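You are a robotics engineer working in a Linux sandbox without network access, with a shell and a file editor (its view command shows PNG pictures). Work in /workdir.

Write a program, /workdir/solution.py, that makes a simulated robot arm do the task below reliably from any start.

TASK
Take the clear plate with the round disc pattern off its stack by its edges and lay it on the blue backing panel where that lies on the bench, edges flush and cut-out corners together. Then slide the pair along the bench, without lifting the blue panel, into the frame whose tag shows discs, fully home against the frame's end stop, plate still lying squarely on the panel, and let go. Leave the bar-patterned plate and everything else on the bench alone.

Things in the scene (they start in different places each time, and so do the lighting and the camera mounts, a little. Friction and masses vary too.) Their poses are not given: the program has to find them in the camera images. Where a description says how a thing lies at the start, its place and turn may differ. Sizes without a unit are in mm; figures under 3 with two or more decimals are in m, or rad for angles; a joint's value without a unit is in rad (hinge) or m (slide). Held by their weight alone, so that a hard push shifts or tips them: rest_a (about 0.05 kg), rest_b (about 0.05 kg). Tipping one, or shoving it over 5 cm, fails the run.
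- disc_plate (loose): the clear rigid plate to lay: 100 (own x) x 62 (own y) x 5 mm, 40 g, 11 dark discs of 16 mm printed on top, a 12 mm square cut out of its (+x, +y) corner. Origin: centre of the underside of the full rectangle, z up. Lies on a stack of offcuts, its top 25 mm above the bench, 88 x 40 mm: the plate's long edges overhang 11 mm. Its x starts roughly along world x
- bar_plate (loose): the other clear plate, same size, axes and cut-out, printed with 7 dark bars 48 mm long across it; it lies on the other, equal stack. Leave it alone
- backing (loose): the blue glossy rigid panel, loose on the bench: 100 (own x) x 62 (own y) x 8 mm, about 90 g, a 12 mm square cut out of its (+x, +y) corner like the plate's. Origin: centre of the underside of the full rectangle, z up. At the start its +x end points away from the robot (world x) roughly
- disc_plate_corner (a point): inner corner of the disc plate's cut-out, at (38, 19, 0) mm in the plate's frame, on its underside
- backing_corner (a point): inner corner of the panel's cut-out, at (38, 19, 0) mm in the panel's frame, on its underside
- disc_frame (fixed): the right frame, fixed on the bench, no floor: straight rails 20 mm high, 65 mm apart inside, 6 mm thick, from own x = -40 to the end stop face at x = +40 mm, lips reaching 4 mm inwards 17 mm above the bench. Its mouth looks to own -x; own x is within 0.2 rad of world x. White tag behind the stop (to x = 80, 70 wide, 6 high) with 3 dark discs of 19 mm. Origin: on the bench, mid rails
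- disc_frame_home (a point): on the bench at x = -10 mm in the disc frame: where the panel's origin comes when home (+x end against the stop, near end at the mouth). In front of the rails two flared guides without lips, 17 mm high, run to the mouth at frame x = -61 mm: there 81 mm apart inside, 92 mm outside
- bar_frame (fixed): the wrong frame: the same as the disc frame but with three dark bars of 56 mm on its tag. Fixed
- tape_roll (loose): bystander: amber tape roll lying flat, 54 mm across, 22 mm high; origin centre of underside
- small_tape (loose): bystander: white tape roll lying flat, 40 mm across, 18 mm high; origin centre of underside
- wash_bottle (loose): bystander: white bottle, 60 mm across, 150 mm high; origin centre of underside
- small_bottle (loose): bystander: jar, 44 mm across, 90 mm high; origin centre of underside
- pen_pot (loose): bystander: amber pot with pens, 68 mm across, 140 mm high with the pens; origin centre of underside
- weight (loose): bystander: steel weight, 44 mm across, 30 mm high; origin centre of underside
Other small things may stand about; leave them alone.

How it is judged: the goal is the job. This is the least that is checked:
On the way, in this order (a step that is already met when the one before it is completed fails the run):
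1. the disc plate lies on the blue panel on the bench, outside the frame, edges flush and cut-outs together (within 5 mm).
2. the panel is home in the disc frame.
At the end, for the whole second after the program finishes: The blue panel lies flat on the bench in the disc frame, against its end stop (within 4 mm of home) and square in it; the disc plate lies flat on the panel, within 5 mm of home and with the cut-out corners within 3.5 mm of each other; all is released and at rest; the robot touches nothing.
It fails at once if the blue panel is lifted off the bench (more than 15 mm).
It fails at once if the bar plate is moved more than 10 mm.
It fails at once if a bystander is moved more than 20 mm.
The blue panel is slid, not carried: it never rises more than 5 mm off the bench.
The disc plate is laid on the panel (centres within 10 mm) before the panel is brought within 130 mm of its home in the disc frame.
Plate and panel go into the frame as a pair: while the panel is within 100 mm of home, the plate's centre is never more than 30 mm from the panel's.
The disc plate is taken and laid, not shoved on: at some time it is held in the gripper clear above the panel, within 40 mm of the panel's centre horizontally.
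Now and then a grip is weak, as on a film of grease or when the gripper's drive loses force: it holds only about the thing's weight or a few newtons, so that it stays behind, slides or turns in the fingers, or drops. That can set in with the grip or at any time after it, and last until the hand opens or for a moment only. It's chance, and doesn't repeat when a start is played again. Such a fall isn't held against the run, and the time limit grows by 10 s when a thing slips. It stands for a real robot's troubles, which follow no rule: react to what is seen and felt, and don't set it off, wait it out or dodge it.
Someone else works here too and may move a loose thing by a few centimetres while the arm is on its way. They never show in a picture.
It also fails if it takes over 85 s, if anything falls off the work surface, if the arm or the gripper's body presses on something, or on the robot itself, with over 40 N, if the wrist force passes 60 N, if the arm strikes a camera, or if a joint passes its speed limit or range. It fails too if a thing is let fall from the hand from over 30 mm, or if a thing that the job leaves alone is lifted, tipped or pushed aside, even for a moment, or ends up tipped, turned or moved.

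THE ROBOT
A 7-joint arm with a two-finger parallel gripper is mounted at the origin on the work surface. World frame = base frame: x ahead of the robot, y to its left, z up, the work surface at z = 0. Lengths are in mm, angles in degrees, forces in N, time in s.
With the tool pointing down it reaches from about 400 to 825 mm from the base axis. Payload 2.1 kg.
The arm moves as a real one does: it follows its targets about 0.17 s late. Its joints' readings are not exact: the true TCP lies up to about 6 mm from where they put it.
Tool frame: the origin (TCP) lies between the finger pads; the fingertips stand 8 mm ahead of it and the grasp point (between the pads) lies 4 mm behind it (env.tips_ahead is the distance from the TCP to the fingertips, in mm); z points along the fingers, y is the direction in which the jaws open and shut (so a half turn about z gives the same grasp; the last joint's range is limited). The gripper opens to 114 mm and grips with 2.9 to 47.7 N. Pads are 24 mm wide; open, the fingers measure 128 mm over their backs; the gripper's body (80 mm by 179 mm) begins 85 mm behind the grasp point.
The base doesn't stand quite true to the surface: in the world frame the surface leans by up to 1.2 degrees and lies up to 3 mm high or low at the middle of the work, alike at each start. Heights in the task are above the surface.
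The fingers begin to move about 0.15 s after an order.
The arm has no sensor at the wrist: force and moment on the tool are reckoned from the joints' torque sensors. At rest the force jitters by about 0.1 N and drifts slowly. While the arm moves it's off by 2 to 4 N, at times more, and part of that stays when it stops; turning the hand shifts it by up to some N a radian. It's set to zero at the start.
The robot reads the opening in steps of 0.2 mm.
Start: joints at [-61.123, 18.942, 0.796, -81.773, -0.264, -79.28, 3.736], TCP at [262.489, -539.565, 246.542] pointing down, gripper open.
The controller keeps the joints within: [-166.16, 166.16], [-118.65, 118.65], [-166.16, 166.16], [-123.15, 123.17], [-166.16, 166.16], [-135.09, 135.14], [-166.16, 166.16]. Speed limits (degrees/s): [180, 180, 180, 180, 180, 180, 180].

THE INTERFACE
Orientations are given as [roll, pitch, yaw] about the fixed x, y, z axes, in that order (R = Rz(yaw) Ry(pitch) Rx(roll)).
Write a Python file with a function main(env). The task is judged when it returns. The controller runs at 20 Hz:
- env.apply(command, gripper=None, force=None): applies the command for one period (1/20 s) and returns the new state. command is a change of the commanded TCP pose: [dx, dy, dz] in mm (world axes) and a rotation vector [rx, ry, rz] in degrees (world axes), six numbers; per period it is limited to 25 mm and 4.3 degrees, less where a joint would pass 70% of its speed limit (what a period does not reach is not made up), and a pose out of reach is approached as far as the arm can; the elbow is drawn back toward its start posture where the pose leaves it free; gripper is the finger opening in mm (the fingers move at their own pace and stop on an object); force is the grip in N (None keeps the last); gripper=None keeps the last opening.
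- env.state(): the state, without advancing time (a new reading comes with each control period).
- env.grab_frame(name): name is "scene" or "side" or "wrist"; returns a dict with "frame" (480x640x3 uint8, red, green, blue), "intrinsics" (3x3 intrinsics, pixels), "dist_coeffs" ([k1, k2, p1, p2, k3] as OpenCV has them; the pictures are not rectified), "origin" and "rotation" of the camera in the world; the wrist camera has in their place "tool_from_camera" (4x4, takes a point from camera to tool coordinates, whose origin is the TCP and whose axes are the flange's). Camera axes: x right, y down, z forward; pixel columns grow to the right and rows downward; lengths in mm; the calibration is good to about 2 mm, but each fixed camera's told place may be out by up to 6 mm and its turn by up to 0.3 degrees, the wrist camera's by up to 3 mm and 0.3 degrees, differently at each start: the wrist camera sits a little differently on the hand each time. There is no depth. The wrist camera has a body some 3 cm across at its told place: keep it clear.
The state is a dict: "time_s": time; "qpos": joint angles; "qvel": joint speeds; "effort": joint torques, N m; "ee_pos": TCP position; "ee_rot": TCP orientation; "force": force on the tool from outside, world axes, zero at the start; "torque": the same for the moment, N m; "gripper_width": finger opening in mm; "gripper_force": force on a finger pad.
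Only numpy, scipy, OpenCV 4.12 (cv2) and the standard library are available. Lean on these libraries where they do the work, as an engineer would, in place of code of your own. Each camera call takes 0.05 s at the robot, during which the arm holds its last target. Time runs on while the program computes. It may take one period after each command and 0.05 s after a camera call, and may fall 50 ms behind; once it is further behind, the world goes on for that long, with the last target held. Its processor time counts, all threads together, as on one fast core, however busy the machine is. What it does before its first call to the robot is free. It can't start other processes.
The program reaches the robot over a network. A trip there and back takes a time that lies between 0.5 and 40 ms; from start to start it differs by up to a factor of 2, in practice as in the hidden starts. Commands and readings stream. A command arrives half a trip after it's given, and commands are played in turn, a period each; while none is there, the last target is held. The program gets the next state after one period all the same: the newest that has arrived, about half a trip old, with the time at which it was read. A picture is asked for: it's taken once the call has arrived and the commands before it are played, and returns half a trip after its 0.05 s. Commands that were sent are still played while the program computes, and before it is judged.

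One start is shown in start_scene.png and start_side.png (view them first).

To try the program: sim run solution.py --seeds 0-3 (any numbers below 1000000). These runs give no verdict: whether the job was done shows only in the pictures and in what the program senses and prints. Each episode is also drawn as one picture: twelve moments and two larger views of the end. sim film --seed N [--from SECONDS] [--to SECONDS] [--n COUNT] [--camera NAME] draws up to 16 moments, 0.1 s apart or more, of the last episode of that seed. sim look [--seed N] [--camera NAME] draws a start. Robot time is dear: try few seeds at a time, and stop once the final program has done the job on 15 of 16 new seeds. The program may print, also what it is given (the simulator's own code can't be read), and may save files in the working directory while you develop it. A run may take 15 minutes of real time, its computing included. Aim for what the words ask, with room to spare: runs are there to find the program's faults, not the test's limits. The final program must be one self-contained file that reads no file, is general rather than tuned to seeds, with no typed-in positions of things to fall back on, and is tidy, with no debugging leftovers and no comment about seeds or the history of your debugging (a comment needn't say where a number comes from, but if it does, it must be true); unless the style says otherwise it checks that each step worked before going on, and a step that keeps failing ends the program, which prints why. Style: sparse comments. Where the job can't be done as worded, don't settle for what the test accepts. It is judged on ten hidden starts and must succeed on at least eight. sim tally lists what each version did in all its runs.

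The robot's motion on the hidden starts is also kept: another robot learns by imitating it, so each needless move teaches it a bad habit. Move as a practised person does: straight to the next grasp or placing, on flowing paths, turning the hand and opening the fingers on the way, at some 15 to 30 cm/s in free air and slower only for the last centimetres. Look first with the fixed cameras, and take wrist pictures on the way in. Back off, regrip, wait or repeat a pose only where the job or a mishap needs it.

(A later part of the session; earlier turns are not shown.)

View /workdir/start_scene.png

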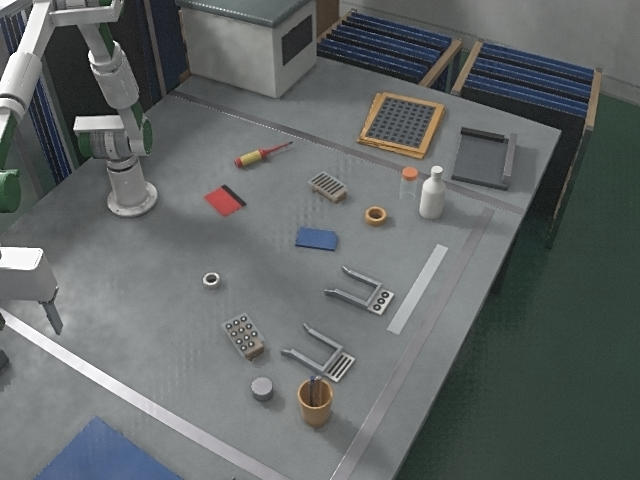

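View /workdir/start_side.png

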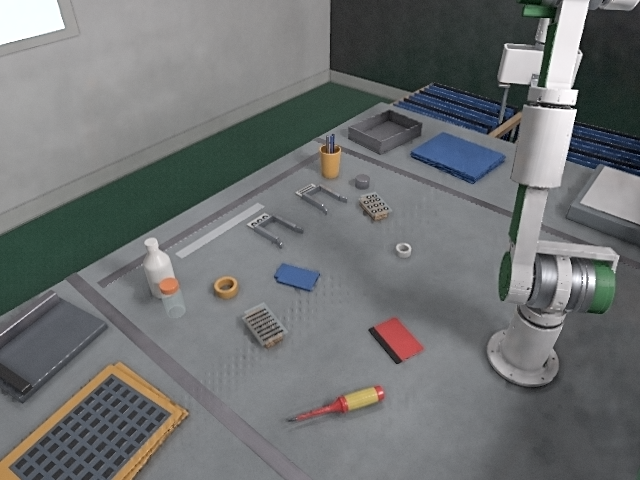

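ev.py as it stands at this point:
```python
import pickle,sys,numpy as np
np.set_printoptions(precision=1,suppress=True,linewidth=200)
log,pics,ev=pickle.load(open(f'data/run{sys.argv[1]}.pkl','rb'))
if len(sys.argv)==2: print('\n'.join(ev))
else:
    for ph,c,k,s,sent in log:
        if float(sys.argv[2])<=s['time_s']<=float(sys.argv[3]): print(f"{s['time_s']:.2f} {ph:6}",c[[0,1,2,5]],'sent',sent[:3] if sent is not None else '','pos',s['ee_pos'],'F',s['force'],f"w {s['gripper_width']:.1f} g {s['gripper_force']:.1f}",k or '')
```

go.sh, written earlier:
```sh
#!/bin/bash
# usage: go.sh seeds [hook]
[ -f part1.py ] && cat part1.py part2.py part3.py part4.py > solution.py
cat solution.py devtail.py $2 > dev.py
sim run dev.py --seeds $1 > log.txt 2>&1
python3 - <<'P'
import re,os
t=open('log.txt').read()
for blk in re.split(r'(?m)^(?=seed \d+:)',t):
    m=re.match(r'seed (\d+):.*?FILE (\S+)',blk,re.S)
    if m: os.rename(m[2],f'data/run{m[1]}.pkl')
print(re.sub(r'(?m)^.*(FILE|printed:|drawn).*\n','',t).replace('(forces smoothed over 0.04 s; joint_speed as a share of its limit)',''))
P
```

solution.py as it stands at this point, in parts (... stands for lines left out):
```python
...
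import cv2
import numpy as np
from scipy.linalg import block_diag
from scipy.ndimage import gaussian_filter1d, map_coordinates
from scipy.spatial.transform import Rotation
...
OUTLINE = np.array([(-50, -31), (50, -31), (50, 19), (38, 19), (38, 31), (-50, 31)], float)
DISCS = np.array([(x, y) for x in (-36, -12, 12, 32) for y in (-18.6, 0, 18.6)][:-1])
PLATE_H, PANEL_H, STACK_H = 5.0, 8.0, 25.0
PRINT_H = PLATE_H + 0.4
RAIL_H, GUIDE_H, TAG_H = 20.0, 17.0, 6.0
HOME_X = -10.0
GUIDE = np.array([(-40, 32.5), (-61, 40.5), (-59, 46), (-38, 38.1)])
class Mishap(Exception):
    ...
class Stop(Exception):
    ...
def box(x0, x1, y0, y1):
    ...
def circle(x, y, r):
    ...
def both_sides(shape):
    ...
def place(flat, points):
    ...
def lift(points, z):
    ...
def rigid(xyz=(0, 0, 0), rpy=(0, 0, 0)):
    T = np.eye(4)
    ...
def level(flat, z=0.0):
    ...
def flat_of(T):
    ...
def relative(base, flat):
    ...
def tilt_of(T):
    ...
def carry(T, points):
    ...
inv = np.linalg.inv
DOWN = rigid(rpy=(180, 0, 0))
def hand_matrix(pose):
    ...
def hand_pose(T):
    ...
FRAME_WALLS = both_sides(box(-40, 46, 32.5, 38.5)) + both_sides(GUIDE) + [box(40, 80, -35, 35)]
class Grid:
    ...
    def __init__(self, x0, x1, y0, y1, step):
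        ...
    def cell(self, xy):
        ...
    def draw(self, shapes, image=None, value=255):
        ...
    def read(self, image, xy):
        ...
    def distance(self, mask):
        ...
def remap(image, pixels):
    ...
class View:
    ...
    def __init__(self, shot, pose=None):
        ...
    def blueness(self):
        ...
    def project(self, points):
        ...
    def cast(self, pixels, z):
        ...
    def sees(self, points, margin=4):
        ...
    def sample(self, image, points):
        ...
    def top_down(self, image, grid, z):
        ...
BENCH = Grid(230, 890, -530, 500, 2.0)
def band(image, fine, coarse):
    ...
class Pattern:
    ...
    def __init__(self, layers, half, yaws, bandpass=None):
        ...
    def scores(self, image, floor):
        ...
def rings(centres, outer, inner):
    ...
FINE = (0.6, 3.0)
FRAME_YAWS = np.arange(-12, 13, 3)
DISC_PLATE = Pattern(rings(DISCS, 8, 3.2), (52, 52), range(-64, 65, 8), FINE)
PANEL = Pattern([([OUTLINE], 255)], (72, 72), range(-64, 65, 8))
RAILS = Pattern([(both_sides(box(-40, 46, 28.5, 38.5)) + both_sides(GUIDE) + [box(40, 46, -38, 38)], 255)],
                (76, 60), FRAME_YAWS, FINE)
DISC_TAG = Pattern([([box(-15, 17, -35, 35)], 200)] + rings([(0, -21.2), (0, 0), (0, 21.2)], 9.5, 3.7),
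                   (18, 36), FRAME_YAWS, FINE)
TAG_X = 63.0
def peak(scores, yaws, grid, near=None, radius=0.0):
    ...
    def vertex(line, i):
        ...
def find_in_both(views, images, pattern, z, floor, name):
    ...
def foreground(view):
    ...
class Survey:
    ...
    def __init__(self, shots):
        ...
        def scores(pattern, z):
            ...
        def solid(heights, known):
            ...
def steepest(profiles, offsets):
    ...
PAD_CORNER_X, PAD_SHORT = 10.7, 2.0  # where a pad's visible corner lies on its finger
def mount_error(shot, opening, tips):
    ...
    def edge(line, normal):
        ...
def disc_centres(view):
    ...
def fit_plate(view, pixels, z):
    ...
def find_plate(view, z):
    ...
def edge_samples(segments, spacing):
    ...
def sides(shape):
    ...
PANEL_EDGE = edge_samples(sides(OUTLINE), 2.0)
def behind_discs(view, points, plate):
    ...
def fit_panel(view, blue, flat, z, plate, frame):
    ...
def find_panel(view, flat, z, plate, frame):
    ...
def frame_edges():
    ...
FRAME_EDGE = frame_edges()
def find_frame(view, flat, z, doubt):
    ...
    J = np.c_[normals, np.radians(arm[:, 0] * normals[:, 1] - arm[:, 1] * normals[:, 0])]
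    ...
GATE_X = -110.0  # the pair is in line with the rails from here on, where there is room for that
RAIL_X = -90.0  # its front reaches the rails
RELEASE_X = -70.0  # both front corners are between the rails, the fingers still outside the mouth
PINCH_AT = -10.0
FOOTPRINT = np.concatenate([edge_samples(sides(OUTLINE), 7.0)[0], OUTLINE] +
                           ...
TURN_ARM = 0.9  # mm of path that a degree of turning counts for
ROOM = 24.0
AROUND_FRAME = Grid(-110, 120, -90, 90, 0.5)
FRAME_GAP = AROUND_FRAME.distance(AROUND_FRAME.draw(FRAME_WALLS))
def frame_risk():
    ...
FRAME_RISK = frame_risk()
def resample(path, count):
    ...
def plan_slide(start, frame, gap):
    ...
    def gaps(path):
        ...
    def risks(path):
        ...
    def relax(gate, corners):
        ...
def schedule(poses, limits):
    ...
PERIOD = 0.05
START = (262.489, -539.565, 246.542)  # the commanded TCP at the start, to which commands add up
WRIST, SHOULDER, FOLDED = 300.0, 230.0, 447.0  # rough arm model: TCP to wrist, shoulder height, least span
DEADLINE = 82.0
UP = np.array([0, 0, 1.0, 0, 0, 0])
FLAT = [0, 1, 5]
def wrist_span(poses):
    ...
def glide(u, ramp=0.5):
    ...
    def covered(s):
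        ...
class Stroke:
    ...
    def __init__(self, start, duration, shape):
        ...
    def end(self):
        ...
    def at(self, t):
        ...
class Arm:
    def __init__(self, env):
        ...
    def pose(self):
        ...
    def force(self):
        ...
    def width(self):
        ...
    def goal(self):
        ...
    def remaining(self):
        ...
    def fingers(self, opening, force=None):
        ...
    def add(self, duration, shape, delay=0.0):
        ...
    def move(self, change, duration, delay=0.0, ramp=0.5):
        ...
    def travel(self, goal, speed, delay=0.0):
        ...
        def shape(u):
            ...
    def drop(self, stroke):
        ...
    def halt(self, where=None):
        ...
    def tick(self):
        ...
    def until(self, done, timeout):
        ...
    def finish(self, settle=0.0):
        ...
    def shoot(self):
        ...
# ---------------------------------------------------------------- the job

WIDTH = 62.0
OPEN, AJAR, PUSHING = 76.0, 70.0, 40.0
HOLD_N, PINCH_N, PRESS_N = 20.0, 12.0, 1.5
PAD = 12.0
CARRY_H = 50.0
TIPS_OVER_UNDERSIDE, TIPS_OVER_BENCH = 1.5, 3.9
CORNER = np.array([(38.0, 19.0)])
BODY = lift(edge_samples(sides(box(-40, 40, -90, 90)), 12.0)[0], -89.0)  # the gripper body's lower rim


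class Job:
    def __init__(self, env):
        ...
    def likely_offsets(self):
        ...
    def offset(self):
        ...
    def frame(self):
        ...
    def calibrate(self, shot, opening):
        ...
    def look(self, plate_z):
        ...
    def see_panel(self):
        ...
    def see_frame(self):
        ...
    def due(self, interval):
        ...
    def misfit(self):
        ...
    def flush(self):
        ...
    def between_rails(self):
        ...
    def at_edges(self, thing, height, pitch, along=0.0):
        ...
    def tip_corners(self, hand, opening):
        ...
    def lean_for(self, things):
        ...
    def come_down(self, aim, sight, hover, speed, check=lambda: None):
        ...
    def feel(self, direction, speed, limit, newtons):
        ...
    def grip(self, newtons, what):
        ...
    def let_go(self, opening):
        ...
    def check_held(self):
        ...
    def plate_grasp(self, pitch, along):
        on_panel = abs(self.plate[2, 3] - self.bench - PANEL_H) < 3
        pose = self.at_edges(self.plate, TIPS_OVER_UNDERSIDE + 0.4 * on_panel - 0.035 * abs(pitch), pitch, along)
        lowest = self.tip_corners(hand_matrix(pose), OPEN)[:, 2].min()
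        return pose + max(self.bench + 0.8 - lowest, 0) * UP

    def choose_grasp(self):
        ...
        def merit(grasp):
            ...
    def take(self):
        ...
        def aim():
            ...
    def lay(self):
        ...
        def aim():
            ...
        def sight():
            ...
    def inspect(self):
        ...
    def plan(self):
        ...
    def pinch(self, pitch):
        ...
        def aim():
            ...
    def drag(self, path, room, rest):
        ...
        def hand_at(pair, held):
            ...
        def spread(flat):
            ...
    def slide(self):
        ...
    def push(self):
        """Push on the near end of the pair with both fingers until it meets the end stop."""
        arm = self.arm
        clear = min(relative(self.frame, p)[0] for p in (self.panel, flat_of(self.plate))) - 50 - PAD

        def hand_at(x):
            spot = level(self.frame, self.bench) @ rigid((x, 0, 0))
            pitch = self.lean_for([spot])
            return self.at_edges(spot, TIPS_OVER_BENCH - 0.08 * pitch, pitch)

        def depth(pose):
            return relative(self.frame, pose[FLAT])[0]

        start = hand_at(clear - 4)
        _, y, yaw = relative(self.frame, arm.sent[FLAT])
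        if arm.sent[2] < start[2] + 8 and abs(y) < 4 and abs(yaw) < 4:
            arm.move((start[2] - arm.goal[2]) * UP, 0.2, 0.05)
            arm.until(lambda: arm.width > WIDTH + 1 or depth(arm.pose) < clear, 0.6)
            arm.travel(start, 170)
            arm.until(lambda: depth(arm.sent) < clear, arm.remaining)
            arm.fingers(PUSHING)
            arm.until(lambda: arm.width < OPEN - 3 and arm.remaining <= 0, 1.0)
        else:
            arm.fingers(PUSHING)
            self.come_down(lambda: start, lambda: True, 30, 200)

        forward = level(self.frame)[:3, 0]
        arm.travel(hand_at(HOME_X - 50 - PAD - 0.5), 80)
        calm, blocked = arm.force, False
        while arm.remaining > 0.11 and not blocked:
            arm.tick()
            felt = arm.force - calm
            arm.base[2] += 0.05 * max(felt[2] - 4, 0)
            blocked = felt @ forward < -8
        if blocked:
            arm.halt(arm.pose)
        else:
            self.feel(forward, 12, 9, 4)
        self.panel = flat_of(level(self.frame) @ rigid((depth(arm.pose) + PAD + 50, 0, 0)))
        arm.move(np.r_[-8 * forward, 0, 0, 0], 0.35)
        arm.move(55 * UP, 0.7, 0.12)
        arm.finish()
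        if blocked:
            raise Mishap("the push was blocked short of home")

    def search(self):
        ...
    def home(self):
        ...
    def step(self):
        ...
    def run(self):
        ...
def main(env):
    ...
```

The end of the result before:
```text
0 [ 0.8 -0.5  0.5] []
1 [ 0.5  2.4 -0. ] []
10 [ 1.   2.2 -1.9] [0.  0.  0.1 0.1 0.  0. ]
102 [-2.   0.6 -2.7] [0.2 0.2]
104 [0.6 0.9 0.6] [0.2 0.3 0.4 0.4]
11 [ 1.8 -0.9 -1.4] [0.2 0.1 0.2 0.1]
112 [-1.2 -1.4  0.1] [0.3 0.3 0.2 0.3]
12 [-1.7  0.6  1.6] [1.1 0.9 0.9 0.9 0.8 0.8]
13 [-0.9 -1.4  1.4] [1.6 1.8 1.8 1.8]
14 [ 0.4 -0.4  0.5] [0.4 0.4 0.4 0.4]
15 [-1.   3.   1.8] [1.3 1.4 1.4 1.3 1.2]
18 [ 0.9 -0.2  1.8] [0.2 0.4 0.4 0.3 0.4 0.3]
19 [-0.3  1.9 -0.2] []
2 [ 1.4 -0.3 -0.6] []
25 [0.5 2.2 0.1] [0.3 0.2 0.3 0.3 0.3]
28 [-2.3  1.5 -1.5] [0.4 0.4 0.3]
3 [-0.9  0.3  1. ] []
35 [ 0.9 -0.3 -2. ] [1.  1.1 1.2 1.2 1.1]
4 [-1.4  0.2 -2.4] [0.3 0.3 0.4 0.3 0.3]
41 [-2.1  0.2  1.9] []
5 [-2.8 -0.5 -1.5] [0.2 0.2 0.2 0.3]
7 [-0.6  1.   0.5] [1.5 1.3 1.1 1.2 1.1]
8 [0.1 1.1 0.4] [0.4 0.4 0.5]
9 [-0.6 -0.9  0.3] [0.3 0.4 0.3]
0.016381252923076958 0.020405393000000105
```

```bash
cd /workdir && sed -i 's/if arm.sent\[2\] < start\[2\] + 8 and/if arm.sent[2] < start[2] + 12 and/' solution.py && ./go.sh 112,28 hook_touch.py; python3 ev.py 112 7.4 9.4
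```

```text
seed 112: ran (18.94 s, 0.61 s of it while the program computed)
  peaks : {'wrist_N': 9.37, 'joint_speed': 0.25}
    TOUCH [519.5 -20.7] true -1.89 vision -1.63 earlier -0.64 pitch 0.0
    done: the pair is home in the disc frame
    END t=17.5 panel [-9.4 -0.7 -0.4] plate [-9.4 -0.4 -0.5] offs [array([-2.1,  3.7, -0. ]), array([-5.1,  4.3, -0. ])] mount [-1.2 -1.4  0.1]
    tall room 196.0 feel ['sp (4, 0) ']
seed 28: ran (19.16 s, 0.64 s of it while the program computed)
  peaks : {'wrist_N': 9.6, 'joint_speed': 0.33}
    TOUCH [558.6  73.5] true -1.73 vision -1.10 earlier -1.24 pitch 0.0
    done: the pair is home in the disc frame
    END t=17.7 panel [-8.8 -0.4  0.4] plate [-9.1 -0.9 -0.4] offs [array([ 2.5, -8.7, -0. ]), array([ 0.6, -9.3, -0. ])] mount [-2.3  1.5 -1.5]
    tall room 9.0 take [' (0, -24) ']
2 run

7.44 lay    [-0.2  0.7 -9.7 -0. ] sent [439.5 -45.8  52.3] pos [441.4 -41.8  56. ] F [-0.7  0.9  0.5] w 61.6 g 20.0 
7.49 lay    [-0.2  1.  -5.1 -0.1] sent [439.4 -45.1  42.6] pos [442.6 -43.   54.3] F [0.4 0.2 1.4] w 61.6 g 20.0 
7.54 lay    [-0.2  1.  -5.1 -0.1] sent [439.2 -44.1  37.5] pos [442.8 -43.8  50.4] F [-0.1  0.4 -0.2] w 61.6 g 20.0 
7.59 lay    [-0.1  0.6 -4.8 -0. ] sent [439.  -43.2  32.4] pos [441.9 -43.7  45.3] F [-0.3  0.1 -0.2] w 61.6 g 20.0 
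7.64 lay    [-0.   0.2 -4.1 -0. ] sent [438.9 -42.6  27.6] pos [441.2 -43.5  40. ] F [ 1.   0.4 -0.1] w 61.6 g 20.0 
7.75 lay    [-0.2  0.2 -6.1 -0. ] sent [438.9 -42.4  23.5] pos [439.6 -43.3  29.8] F [-0.8  0.1  0.7] w 61.6 g 20.0 
7.80 lay    [-0.2  0.2 -1.5 -0. ] sent [438.6 -42.2  17.4] pos [439.5 -43.2  26.5] F [-1.3  0.2  1.5] w 61.6 g 20.0 
7.85 lay    [-0.2  0.2 -0.7 -0. ] sent [438.4 -41.9  15.9] pos [439.3 -43.   23. ] F [-0.3  0.1  1.1] w 61.6 g 20.0 
7.90 lay    [-0.   0.  -0.1 -0. ] sent [438.2 -41.8  15.3] pos [438.8 -42.7  20.1] F [-0.8 -0.1  1.4] w 61.6 g 20.0 
7.95 lay    [-0.  0. -0. -0.] sent [438.2 -41.7  15.1] pos [438.5 -42.5  18.1] F [-0.5 -0.6  1.3] w 61.6 g 20.0 
8.00 feel   [ 0.   0.  -0.3 -0. ] sent [438.2 -41.7  15.1] pos [438.4 -42.3  16.8] F [-0.6 -0.2  1.8] w 61.6 g 20.0 
8.05 feel   [ 0.   0.  -0.5 -0. ] sent [438.2 -41.7  14.8] pos [438.4 -42.1  16.1] F [-0.3 -0.3  1.8] w 61.6 g 20.0 
8.10 feel   [ 0.   0.  -0.5 -0. ] sent [438.2 -41.7  14.3] pos [438.4 -42.   15.6] F [-0.8 -0.6  1.4] w 61.6 g 20.0 
8.15 feel   [ 0.   0.  -0.5 -0. ] sent [438.2 -41.7  13.8] pos [438.4 -41.9  15.1] F [-1.3 -0.6  1.1] w 61.6 g 20.0 
8.20 feel   [ 0.   0.  -0.5 -0. ] sent [438.2 -41.7  13.2] pos [438.4 -41.9  14.5] F [-1.3 -0.4  0.9] w 61.6 g 20.0 
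8.25 feel   [ 0.   0.  -0.5 -0. ] sent [438.2 -41.7  12.7] pos [438.4 -41.8  14. ] F [-0.8  0.3  0.5] w 61.6 g 20.0 
8.30 feel   [ 0.   0.  -0.5 -0. ] sent [438.2 -41.7  12.2] pos [438.3 -41.8  13.5] F [-0.6  0.2  0.7] w 61.6 g 20.0 
8.35 feel   [ 0.   0.  -0.5 -0. ] sent [438.2 -41.7  11.7] pos [438.3 -41.8  13.4] F [-0.3  0.2  4.8] w 61.6 g 20.0 
8.40        [ 0.   0.   2.2 -0. ] sent [438.2 -41.7  11.1] pos [438.3 -41.7  13.3] F [-0.3  0.4  8.1] w 61.6 g 20.0 {'gripper': 70.0, 'force': None}
8.52 pinch  [ 0.  0.  0. -0.] sent [438.2 -41.7  13.4] pos [438.3 -41.7  13.3] F [-0.3  0.3  8. ] w 61.8 g 6.3 
8.57 pinch  [ 0.  0.  0. -0.] sent [438.2 -41.7  13.4] pos [438.4 -41.5  12.7] F [-0.7 -0.1  0.6] w 65.5 g 0.0 
8.62 pinch  [-0.  0. -0. -0.] sent [438.2 -41.7  13.4] pos [438.6 -41.6  12.8] F [1.1 0.  0.6] w 68.3 g 0.0 
8.67 pinch  [-0.3  0.2 -0.2 -0. ] sent [438.1 -41.7  13.3] pos [438.  -41.5  12.8] F [ 0.1 -0.   1.2] w 69.4 g 0.0 
8.72 pinch  [-0.7  0.4 -0.4 -0. ] sent [437.8 -41.5  13.2] pos [438.1 -41.6  12.8] F [0.1 0.  1.2] w 69.8 g 0.0 
8.77 pinch  [-1.1  0.6 -0.6 -0. ] sent [437.1 -41.2  12.8] pos [437.8 -41.7  12.6] F [0.1 0.  1.4] w 70.0 g 0.0 
8.82 pinch  [-1.4  0.7 -0.8 -0. ] sent [436.  -40.6  12.2] pos [437.2 -41.5  11.9] F [-0.3 -0.3  1.6] w 70.0 g 0.0 
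8.87 pinch  [-1.5  0.7 -0.8 -0. ] sent [434.5 -39.9  11.4] pos [436.2 -41.   11.2] F [0.2 0.3 1.8] w 70.0 g 0.0 
8.92 pinch  [-1.2  0.6 -0.7 -0. ] sent [433.1 -39.1  10.6] pos [435.2 -40.5  10.6] F [0.5 0.1 1.4] w 70.0 g 0.0 
8.97 pinch  [-0.8  0.4 -0.4 -0. ] sent [431.8 -38.5   9.9] pos [434.  -39.9  10.2] F [ 0.7 -0.6  0.7] w 70.0 g 0.0 
9.02 pinch  [-0.4  0.2 -0.2 -0. ] sent [431.  -38.1   9.5] pos [432.9 -39.3   9.8] F [0.2 0.2 0.1] w 70.0 g 0.0 
9.07 pinch  [-0.1  0.  -0.  -0. ] sent [430.6 -37.9   9.3] pos [431.9 -38.7   9.4] F [ 0.7 -0.1 -0.1] w 70.0 g 0.0 
9.12 pinch  [-0.  0. -0. -0.] sent [430.6 -37.9   9.2] pos [431.3 -38.1   9.3] F [ 1.5 -0.1  0.3] w 70.0 g 0.0 
9.17 grip   [0. 0. 0. 0.] sent [430.6 -37.9   9.2] pos [430.9 -37.4   9.2] F [1.1 0.5 0.5] w 70.0 g 0.0 {'gripper': 48.0, 'force': 12.0}
9.22 grip   [0. 0. 0. 0.] sent [430.6 -37.9   9.2] pos [430.8 -36.8   9.2] F [0.4 0.9 0.5] w 70.0 g 0.0 
9.27 grip   [0. 0. 0. 0.] sent [430.6 -37.9   9.2] pos [430.8 -36.5   9.2] F [ 0.8  0.5 -0. ] w 70.0 g 0.0 
9.32 grip   [0. 0. 0. 0.] sent [430.6 -37.9   9.2] pos [430.8 -36.8   9.2] F [0.1 0.2 0.3] w 67.7 g 0.0 
9.37 grip   [0. 0. 0. 0.] sent [430.6 -37.9   9.2] pos [430.6 -37.2   9.2] F [-0.2 -0.6  0.8] w 62.6 g 0.3
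```

```bash
cd /workdir && cat > hook_skew.py <<'E'
def DEVHOOK(E,env):
    sp=Job.see_panel; lay=Job.lay; push=Job.push; n={'lay':0,'push':0}
    def s(j):
        r=sp(j)
        if r and E.phase=='lay' and n['lay']==1: j.panel=j.panel+(5,0,3)
        return r
    def l(j): n['lay']+=1; lay(j)
    def p(j):
        n['push']+=1
        if n['push']==1: j.bench-=4.5
        push(j)
    Job.see_panel=s; Job.lay=l; Job.push=p
E
./go.sh 112,104 hook_skew.py; python3 ev.py 112 | cut -c1-150 | sed -n '/== feel/,$p'
```

```text
seed 112: ran (22.29 s, 0.56 s of it while the program computed)
  peaks : {'wrist_N': 22.69, 'joint_speed': 0.26}
    16.7 s: the push was blocked short of home
    done: the pair is home in the disc frame
    END t=20.9 panel [-9.5 -0.2  0.6] plate [-9.8  0.2  0.5] offs [array([-2.1,  3.8, -0. ]), array([-0.2,  4.3,  0. ])] mount [-1.3 -1.5  0.4]
    tall room 197.0 feel ['sp (4, 0) ', 'sp (4, 0) ']
seed 104: ran (21.93 s, 0.33 s of it while the program computed)
  peaks : {'wrist_N': 20.51, 'joint_speed': 0.55}
    16.4 s: the push was blocked short of home
    done: the pair is home in the disc frame
    END t=20.4 panel [-9.5  0.9  1.4] plate [-9.9  0.5  0.7] offs [array([-0.6, -1.2, -0. ]), array([ 2.9, -2.8,  0. ])] mount [0.5 0.9 0.7]
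    tall room 215.0 push ['sp (8, 0) ', 'p (10, 0) ']
2 run

7.90 == feel
8.52   look True [443.8 -41.8   5.1  -0.1   0.3 -23.4] hand [443.4 -41.8  13.4  -0.1   4.  -23.6]
8.52   see_panel True [437.8 -41.2 -25.9] z -5.4 misfit 6.5 inframe [-169.3  -30.1  -19.7]
8.52   see_frame False 
8.52 == take
8.52   choose_grasp (4, 0) 
8.98   look True [442.2 -45.5   5.6   0.2   0.4 -26. ] hand [440.6 -41.3  19.6  -0.1   4.3 -23.2]
9.29   look True [441.9 -45.4   4.8   0.2   0.4 -26. ] hand [442.5 -43.5  25.2  -0.1   4.  -24.7]
9.59 == grip
9.94 == lay
10.06   look True [442.1 -45.3   5.    0.1   0.2 -25.9] hand [442.3 -45.6  15.9   0.    3.9 -26.2]
10.06   see_panel True [436.  -44.7 -28.6] z -5.3 misfit 6.6 inframe [-170.7  -33.8  -22.5]
10.38   look True [439.3 -44.1   4.9   0.1   0.3 -27.2] hand [439.6 -44.4  15.8  -0.    3.9 -27.5]
10.38   see_panel True [437.  -45.5 -28.8] z -3.9 misfit 3.5 inframe [-169.6  -34.4  -22.7]
10.62 == feel
11.43   look True [436.9 -44.9   5.    0.1   0.2 -29.1] hand [438.  -45.7  13.7   0.    3.9 -29.3]
11.43   see_panel True [437.6 -45.6 -28.5] z -3.5 misfit 1.3 inframe [-169.   -34.4  -22.4]
11.43   see_frame False 
11.43 == slide
11.43 == pinch
12.08 == grip
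12.38 == drag
12.85   look True [445.5 -39.1   5.1   0.2   0.3 -24.7] hand [437.3 -35.5   9.6  -0.    4.  -24.9]
12.85   see_panel True [446.  -39.4 -24.4] z -3.6 misfit 0.8 inframe [-161.4  -27.4  -18.2]
12.85   see_frame False 
13.17   look True [474.2 -23.3   5.2   0.2   0.2 -12.5] hand [465.4 -21.6   9.7  -0.1   4.  -12.7]
13.17   see_panel True [474.9 -23.5 -12.1] z -3.4 misfit 0.9 inframe [-134.3   -8.5   -6. ]
13.17   see_frame False 
13.47   look True [499.7 -16.7   5.4   0.2   0.3  -6.6] hand [490.7 -15.9   9.8  -0.1   4.1  -6.8]
13.47   see_panel True [500.1 -16.7  -6.3] z -3.4 misfit 0.8 inframe [-110.     0.9   -0.1]
13.47   see_frame True [607.9 -30.7  -7.3] prior [609.3 -29.4  -6.1]
14.29   look True [535.9 -21.7   5.7   0.2   0.3  -7.6] hand [527.  -20.7  10.1  -0.    4.   -7.8]
14.29   see_panel True [536.4 -21.8  -7.2] z -3.2 misfit 0.9 inframe [-72.1  -0.2   0.1]
14.29   see_frame True [608.2 -30.6  -7.7] prior [609.3 -29.4  -6.1]
14.29 == push
16.74 == search
17.16   look True [537.7 -22.2   5.9   0.5  -0.3  -7.5] hand [464.7 -12.8  60.3  -0.1   1.   -8.4]
17.16   see_panel True [539.2 -22.5  -7.1] z -3.2 misfit 1.6 inframe [-69.5  -1.2   0.7]
17.16   see_frame True [607.5 -30.6  -7. ] prior [609.3 -29.4  -6.1]
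17.16 == push
19.41 == feel
20.87   look True [597.8 -29.1   6.8   0.9   0.1  -7.4] hand [530.5 -20.8  60.2   0.   -0.2  -7.2]
20.87   see_panel True [598.1 -29.5  -7.2] z -3.0 misfit 1.8 inframe [-9.5 -0.1 -0.2]
20.87   see_frame True [607.5 -30.6  -7.8] prior [609.3 -29.4  -6.1]
```

```bash
cd /workdir && cat > ih.py <<'E'
import pickle,glob,re,sys,numpy as np
num=lambda e:[np.array(x.split(),float) for x in re.findall(r'\[(.*?)\]',e)]
for f in [f'data/run{n}.pkl' for n in sys.argv[1:]] or sorted(glob.glob('data/run*.pkl')):
    log,pics,ev=pickle.load(open(f,'rb'))
    i=[k for k,e in enumerate(ev) if '== lay' in e][0]
    T=[num(e) for e in ev[:i] if 'look True' in e]; L=[num(e) for e in ev[i:] if 'look True' in e][:1]
    g=[l for l in log if l[0]=='grip' and l[3]['time_s']<float(ev[i].split()[0])+.01]
    p=np.radians(g[-1][3]['ee_rot'][1]); low=8*np.cos(p)+12*abs(np.sin(p))
    if g[-1][4] is None: continue
    print(f[8:-4],'pitch %.0f'%np.degrees(p),'plate z',[float(t[0][2]) for t in T],'tips: sent %.1f pos %.1f'%(g[-1][4][2]-low-T[-1][0][2],g[-1][3]['ee_pos'][2]-low-T[-1][0][2]),'in hand %.1f'%(L[0][1][2]-low-L[0][0][2]),'Fz',g[-1][3]['force'][2].round(1))
E
python3 ih.py; python3 ev.py 112 4.5 5.8
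```

```text
0 pitch -0 plate z [22.7, 22.6, 22.8] tips: sent 0.5 pos 1.8 in hand 2.0 Fz 1.2
1 pitch 0 plate z [22.9, 22.4, 21.6, 22.0] tips: sent 0.5 pos -0.5 in hand -0.9 Fz -0.4
10 pitch 4 plate z [22.1, 21.7, 21.7] tips: sent 0.9 pos -0.2 in hand 54.4 Fz 0.2
102 pitch 4 plate z [20.5, 20.9, 21.0] tips: sent 0.9 pos -0.1 in hand -0.4 Fz 0.0
104 pitch 8 plate z [20.7, 20.8, 20.6] tips: sent 1.1 pos 0.2 in hand -0.6 Fz -0.3
11 pitch 0 plate z [20.4, 20.4, 20.1] tips: sent 0.9 pos 0.3 in hand -0.7 Fz 1.7
112 pitch 4 plate z [20.6, 20.7, 20.5] tips: sent 1.3 pos 0.5 in hand -0.5 Fz 1.0
12 pitch 8 plate z [23.0, 22.7, 22.1] tips: sent 0.9 pos 0.7 in hand -0.3 Fz 2.9
13 pitch 6 plate z [21.9, 22.5, 21.9, 22.7] tips: sent 0.9 pos 0.7 in hand 0.6 Fz 3.2
14 pitch 0 plate z [22.8, 22.1, 22.2] tips: sent 0.9 pos 0.3 in hand 23.4 Fz 1.6
15 pitch 6 plate z [21.1, 20.3, 20.4] tips: sent 0.9 pos -0.1 in hand -1.4 Fz 1.8
18 pitch 0 plate z [22.6, 22.5, 22.2] tips: sent 0.9 pos 0.3 in hand 24.9 Fz 1.5
19 pitch 4 plate z [21.1, 21.3, 20.8] tips: sent 0.9 pos 0.6 in hand -1.0 Fz 2.2
2 pitch 4 plate z [18.9, 20.5, 20.3] tips: sent 0.5 pos -0.4 in hand -0.6 Fz 0.2
25 pitch 0 plate z [21.0, 20.9, 20.5] tips: sent 0.9 pos -0.2 in hand -1.2 Fz 0.8
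28 pitch 0 plate z [22.7, 22.4, 22.7] tips: sent 1.5 pos 0.5 in hand 0.2 Fz 2.3
3 pitch 0 plate z [21.8, 21.4, 21.7, 21.2] tips: sent 0.5 pos -0.0 in hand -0.8 Fz 1.0
35 pitch 2 plate z [23.2, 23.1, 22.8, 23.1] tips: sent 0.9 pos 0.2 in hand 0.3 Fz 1.7
4 pitch 0 plate z [21.7, 21.4, 20.8] tips: sent 0.9 pos 0.2 in hand 24.9 Fz 1.7
41 pitch 2 plate z [22.5, 22.1, 22.6] tips: sent 0.8 pos -0.2 in hand -0.1 Fz 0.5
5 pitch 0 plate z [22.6, 22.0, 22.3, 22.4] tips: sent 0.8 pos 0.2 in hand 0.5 Fz 0.9
7 pitch 4 plate z [22.7, 22.3, 23.4] tips: sent 0.8 pos 0.4 in hand 1.2 Fz 2.6
8 pitch 0 plate z [20.7, 20.2] tips: sent 0.9 pos -0.1 in hand -0.6 Fz 1.5
9 pitch 0 plate z [22.0, 20.1, 20.1, 21.7] tips: sent 0.8 pos 0.2 in hand 0.2 Fz -0.4
4.53 take   [-0.  -0.1 -5.1 -0. ] sent [424.4 245.3  50. ] pos [426.2 248.6  63.7] F [-0.1  0.3  1.1] w 76.1 g 0.0 
4.64 take   [-0.  -0.2 -8.7  0. ] sent [424.4 245.2  44.8] pos [425.6 245.7  52.4] F [-0.3  0.1  1.3] w 76.1 g 0.0 
4.69 take   [-0.  -0.3 -2.6  0. ] sent [424.4 245.   36.1] pos [426.1 244.5  48.3] F [ 0.1 -0.5  1.3] w 76.1 g 0.0 
4.74 take   [-0.  -0.3 -1.7  0. ] sent [424.4 244.7  33.5] pos [426.  244.2  43.7] F [ 1.  -0.2  1.5] w 76.1 g 0.0 
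4.79 take   [-0.  -0.2 -0.9  0. ] sent [424.3 244.4  31.8] pos [425.4 244.2  39.5] F [ 0.8 -0.3  0.9] w 76.1 g 0.0 
4.84 take   [-0.  -0.  -0.3  0. ] sent [424.3 244.2  31. ] pos [425.1 244.   36.3] F [-0.1 -0.1  0.7] w 76.1 g 0.0 
4.89 take   [-0. -0. -0.  0.] sent [424.3 244.2  30.7] pos [425.  243.7  34.1] F [0.3 0.2 0.4] w 76.1 g 0.0 
4.94 grip   [0. 0. 0. 0.] sent [424.3 244.2  30.7] pos [424.9 243.7  32.7] F [ 0.1 -0.9 -0.2] w 76.1 g 0.0 {'gripper': 48.0, 'force': 20.0}
4.99 grip   [0. 0. 0. 0.] sent [424.3 244.2  30.7] pos [424.7 243.8  31.8] F [ 0.  -0.1  0.1] w 76.1 g 0.0 
5.04 grip   [0. 0. 0. 0.] sent [424.3 244.2  30.7] pos [424.3 243.7  31.1] F [ 0.1 -0.2 -0.2] w 76.1 g 0.0 
5.09 grip   [0. 0. 0. 0.] sent [424.3 244.2  30.7] pos [423.8 243.6  30.6] F [0.6 0.1 0.4] w 73.8 g 0.0 
5.14 grip   [0. 0. 0. 0.] sent [424.3 244.2  30.7] pos [423.3 243.4  30.2] F [ 0.3 -0.7  0.5] w 68.5 g 0.0 
5.19 grip   [0. 0. 0. 0.] sent [424.3 244.2  30.7] pos [422.9 243.3  29.9] F [ 1.1 -0.6  0.3] w 62.4 g 0.1 
5.24 grip   [0. 0. 0. 0.] sent [424.3 244.2  30.7] pos [422.8 243.3  29.9] F [ 0.9 -0.6  1. ] w 61.6 g 20.0 
5.29 lay    [0.  0.  0.2 0. ] sent [424.3 244.2  30.7] pos [422.9 243.3  29.9] F [ 0.7 -0.9  0.5] w 61.6 g 20.0 
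5.34 lay    [0.  0.  1.1 0. ] sent [424.3 244.2  30.8] pos [422.9 243.3  29.9] F [ 0.3 -0.8 -0.3] w 61.6 g 20.0 
5.39 lay    [0.  0.  2.6 0. ] sent [424.3 244.2  31.9] pos [423.2 243.6  30.1] F [ 0.5 -0.9 -0.4] w 61.6 g 20.0 
5.44 lay    [0.  0.  4.1 0. ] sent [424.3 244.2  34.5] pos [423.4 243.8  30.7] F [ 0.1 -0.6 -0.4] w 61.6 g 20.0 
5.49 lay    [0.  0.  5.2 0. ] sent [424.3 244.2  38.6] pos [423.3 243.7  31.5] F [-0.2 -0.2 -1.5] w 61.6 g 20.0 
5.54 lay    [ 0.  -0.   5.3  0. ] sent [424.3 244.2  43.8] pos [422.9 243.5  33.4] F [-0.1  0.3 -1.7] w 61.6 g 20.0 
5.59 lay    [ 0.  -0.1  4.6  0. ] sent [424.3 244.2  49.2] pos [423.  243.5  36.9] F [ 0.3  1.  -1.5] w 61.6 g 20.0 
5.64 lay    [ 0.  -0.7  3.1  0. ] sent [424.3 244.   53.7] pos [423.4 243.7  41.4] F [-0.2  0.7 -1.6] w 61.6 g 20.0 
5.69 lay    [ 0.1 -1.8  1.5  0.1] sent [424.4 243.3  56.9] pos [423.8 243.9  46.1] F [ 0.8  0.2 -1.1] w 61.6 g 20.0 
5.74 lay    [ 0.2 -3.2  0.4  0.1] sent [424.5 241.5  58.4] pos [424.1 243.9  50.3] F [-0.2  0.7 -1.1] w 61.6 g 20.0 
5.79 lay    [ 0.3 -4.8  0.   0.2] sent [424.7 238.4  58.8] pos [424.1 243.7  53.5] F [ 0.9 -0.3 -0.5] w 61.6 g 20.0
```

```bash
cd /workdir && python3 - <<'E'
s=open('solution.py').read()
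def rep(a,b):
    global s
    assert s.count(a)==1,a
    s=s.replace(a,b)
rep("TIPS_OVER_UNDERSIDE, TIPS_OVER_BENCH = 1.5, 3.9","TIPS_OVER_UNDERSIDE, TIPS_OVER_BENCH = 1.8, 3.9")
rep('''        on_panel = abs(self.plate[2, 3] - self.bench - PANEL_H) < 3
        pose = self.at_edges(self.plate, TIPS_OVER_UNDERSIDE + 0.4 * on_panel - 0.035 * abs(pitch), pitch, along)
''','''        on_panel = abs(self.plate[2, 3] - self.bench - PANEL_H) < 3
        overshoot = 0.0 if on_panel else 0.8  # of the arm, after a long descent
        pose = self.at_edges(self.plate, TIPS_OVER_UNDERSIDE + overshoot - 0.035 * abs(pitch), pitch, along)
''')
open('solution.py','w').write(s)
E
./go.sh 112,120,121; python3 ih.py 112 120 121
```

```text
seed 112: ran (15.86 s, 0.31 s of it while the program computed)
  peaks : {'wrist_N': 8.41, 'joint_speed': 0.24}
    done: the pair is home in the disc frame
    END t=14.4 panel [-8.9 -1.   0. ] plate [-9.4 -0.9 -0.3] offs [array([-2.1,  3.7, -0. ]), array([-4.9,  4. , -0. ])] mount [-1.2 -1.4  0.2]
    tall room 196.0 feel ['sp (4, 0) ']
seed 120: ran (16.06 s, 0.62 s of it while the program computed)
  peaks : {'wrist_N': 7.63, 'joint_speed': 0.22}
    done: the pair is home in the disc frame
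    END t=14.6 panel [-9.6  1.8  0.3] plate [-9.7  1.5 -0.4] offs [array([-1. , -2.8, -0. ]), array([-4.4, -2.4, -0. ])] mount [-1.3  1.7 -1.2]
    tall room 147.0 take ['sp (2, 0) ']
seed 121: ran (17.52 s, 0.46 s of it while the program computed)
  peaks : {'wrist_N': 9.1, 'joint_speed': 0.18}; upsets: ['backing was moved 15 mm at 2.8 s']
    done: the pair is home in the disc frame
    END t=16.1 panel [-8.3 -0.7  0.9] plate [-8.8 -1.3  0. ] offs [array([ -1.1, -10. ,  -0. ]), array([ 6.1,  1.7, -0. ])] mount [-2.6 -1.6  0.8]
    tall room 84.0 take ['sp (4, 0) ']
3 run

112 pitch 4 plate z [20.5, 20.8, 20.4] tips: sent 2.4 pos 1.6 in hand 0.4 Fz 0.7
120 pitch 2 plate z [21.2, 20.3, 19.7] tips: sent 2.5 pos 1.8 in hand -0.2 Fz 1.3
121 pitch 4 plate z [22.4, 21.6, 21.7] tips: sent 2.4 pos 1.4 in hand 0.6 Fz 0.1
```

```bash
cd /workdir && sed -i 's/overshoot = 0.0 if on_panel else 0.8  # of the arm, after a long descent/overshoot = 0.0 if on_panel else 1.4  # a long, quick descent ends lower than aimed/' solution.py && grep -n overshoot solution.py && sim run solution.py --seeds 200-203 | sed 's/(forces smoothed.*limit)//' | grep -v drawn;  sim run solution.py --seeds 204-207 | sed 's/(forces smoothed.*limit)//' | grep -v drawn
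```

```text
980:        overshoot = 0.0 if on_panel else 1.4  # a long, quick descent ends lower than aimed
981:        pose = self.at_edges(self.plate, TIPS_OVER_UNDERSIDE + overshoot - 0.035 * abs(pitch), pitch, along)
seed 200: ran (10.54 s, 0.65 s of it while the program computed)
  peaks : {'wrist_N': 8.78, 'joint_speed': 0.2}
  printed:
    stopped: there is no free way to slide the pair into the frame
seed 201: ran (17.72 s, 0.28 s of it while the program computed)
  peaks : {'wrist_N': 8.79, 'joint_speed': 0.2}
  printed:
    done: the pair is home in the disc frame
seed 202: ran (17.29 s, 0.57 s of it while the program computed)
  peaks : {'wrist_N': 8.21, 'joint_speed': 0.18}
  printed:
    done: the pair is home in the disc frame
seed 203: ran (9.76 s, 0.34 s of it while the program computed)
  peaks : {'wrist_N': 7.4, 'joint_speed': 0.29}; upsets: ['backing was moved 23 mm at 2.6 s']
  printed:
    stopped: there is no free way to slide the pair into the frame
4 run
seed 204: ran (16.42 s, 0.76 s of it while the program computed)
  peaks : {'wrist_N': 8.28, 'joint_speed': 0.48}
  printed:
    done: the pair is home in the disc frame
seed 205: ran (17.1 s, 0.71 s of it while the program computed)
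  peaks : {'wrist_N': 8.53, 'joint_speed': 0.21}; upsets: ['backing was moved 21 mm at 3.1 s']
  printed:
    done: the pair is home in the disc frame
seed 206: ran (16.7 s, 0.6 s of it while the program computed)
  peaks : {'wrist_N': 7.53, 'joint_speed': 0.22}; upsets: ['backing was moved 22 mm at 3.4 s']
  printed:
    done: the pair is home in the disc frame
seed 207: ran (17.24 s, 0.63 s of it while the program computed)
  peaks : {'wrist_N': 8.56, 'joint_speed': 0.27}; upsets: ['backing was moved 16 mm at 2.6 s']
  printed:
    done: the pair is home in the disc frame
4 run
```

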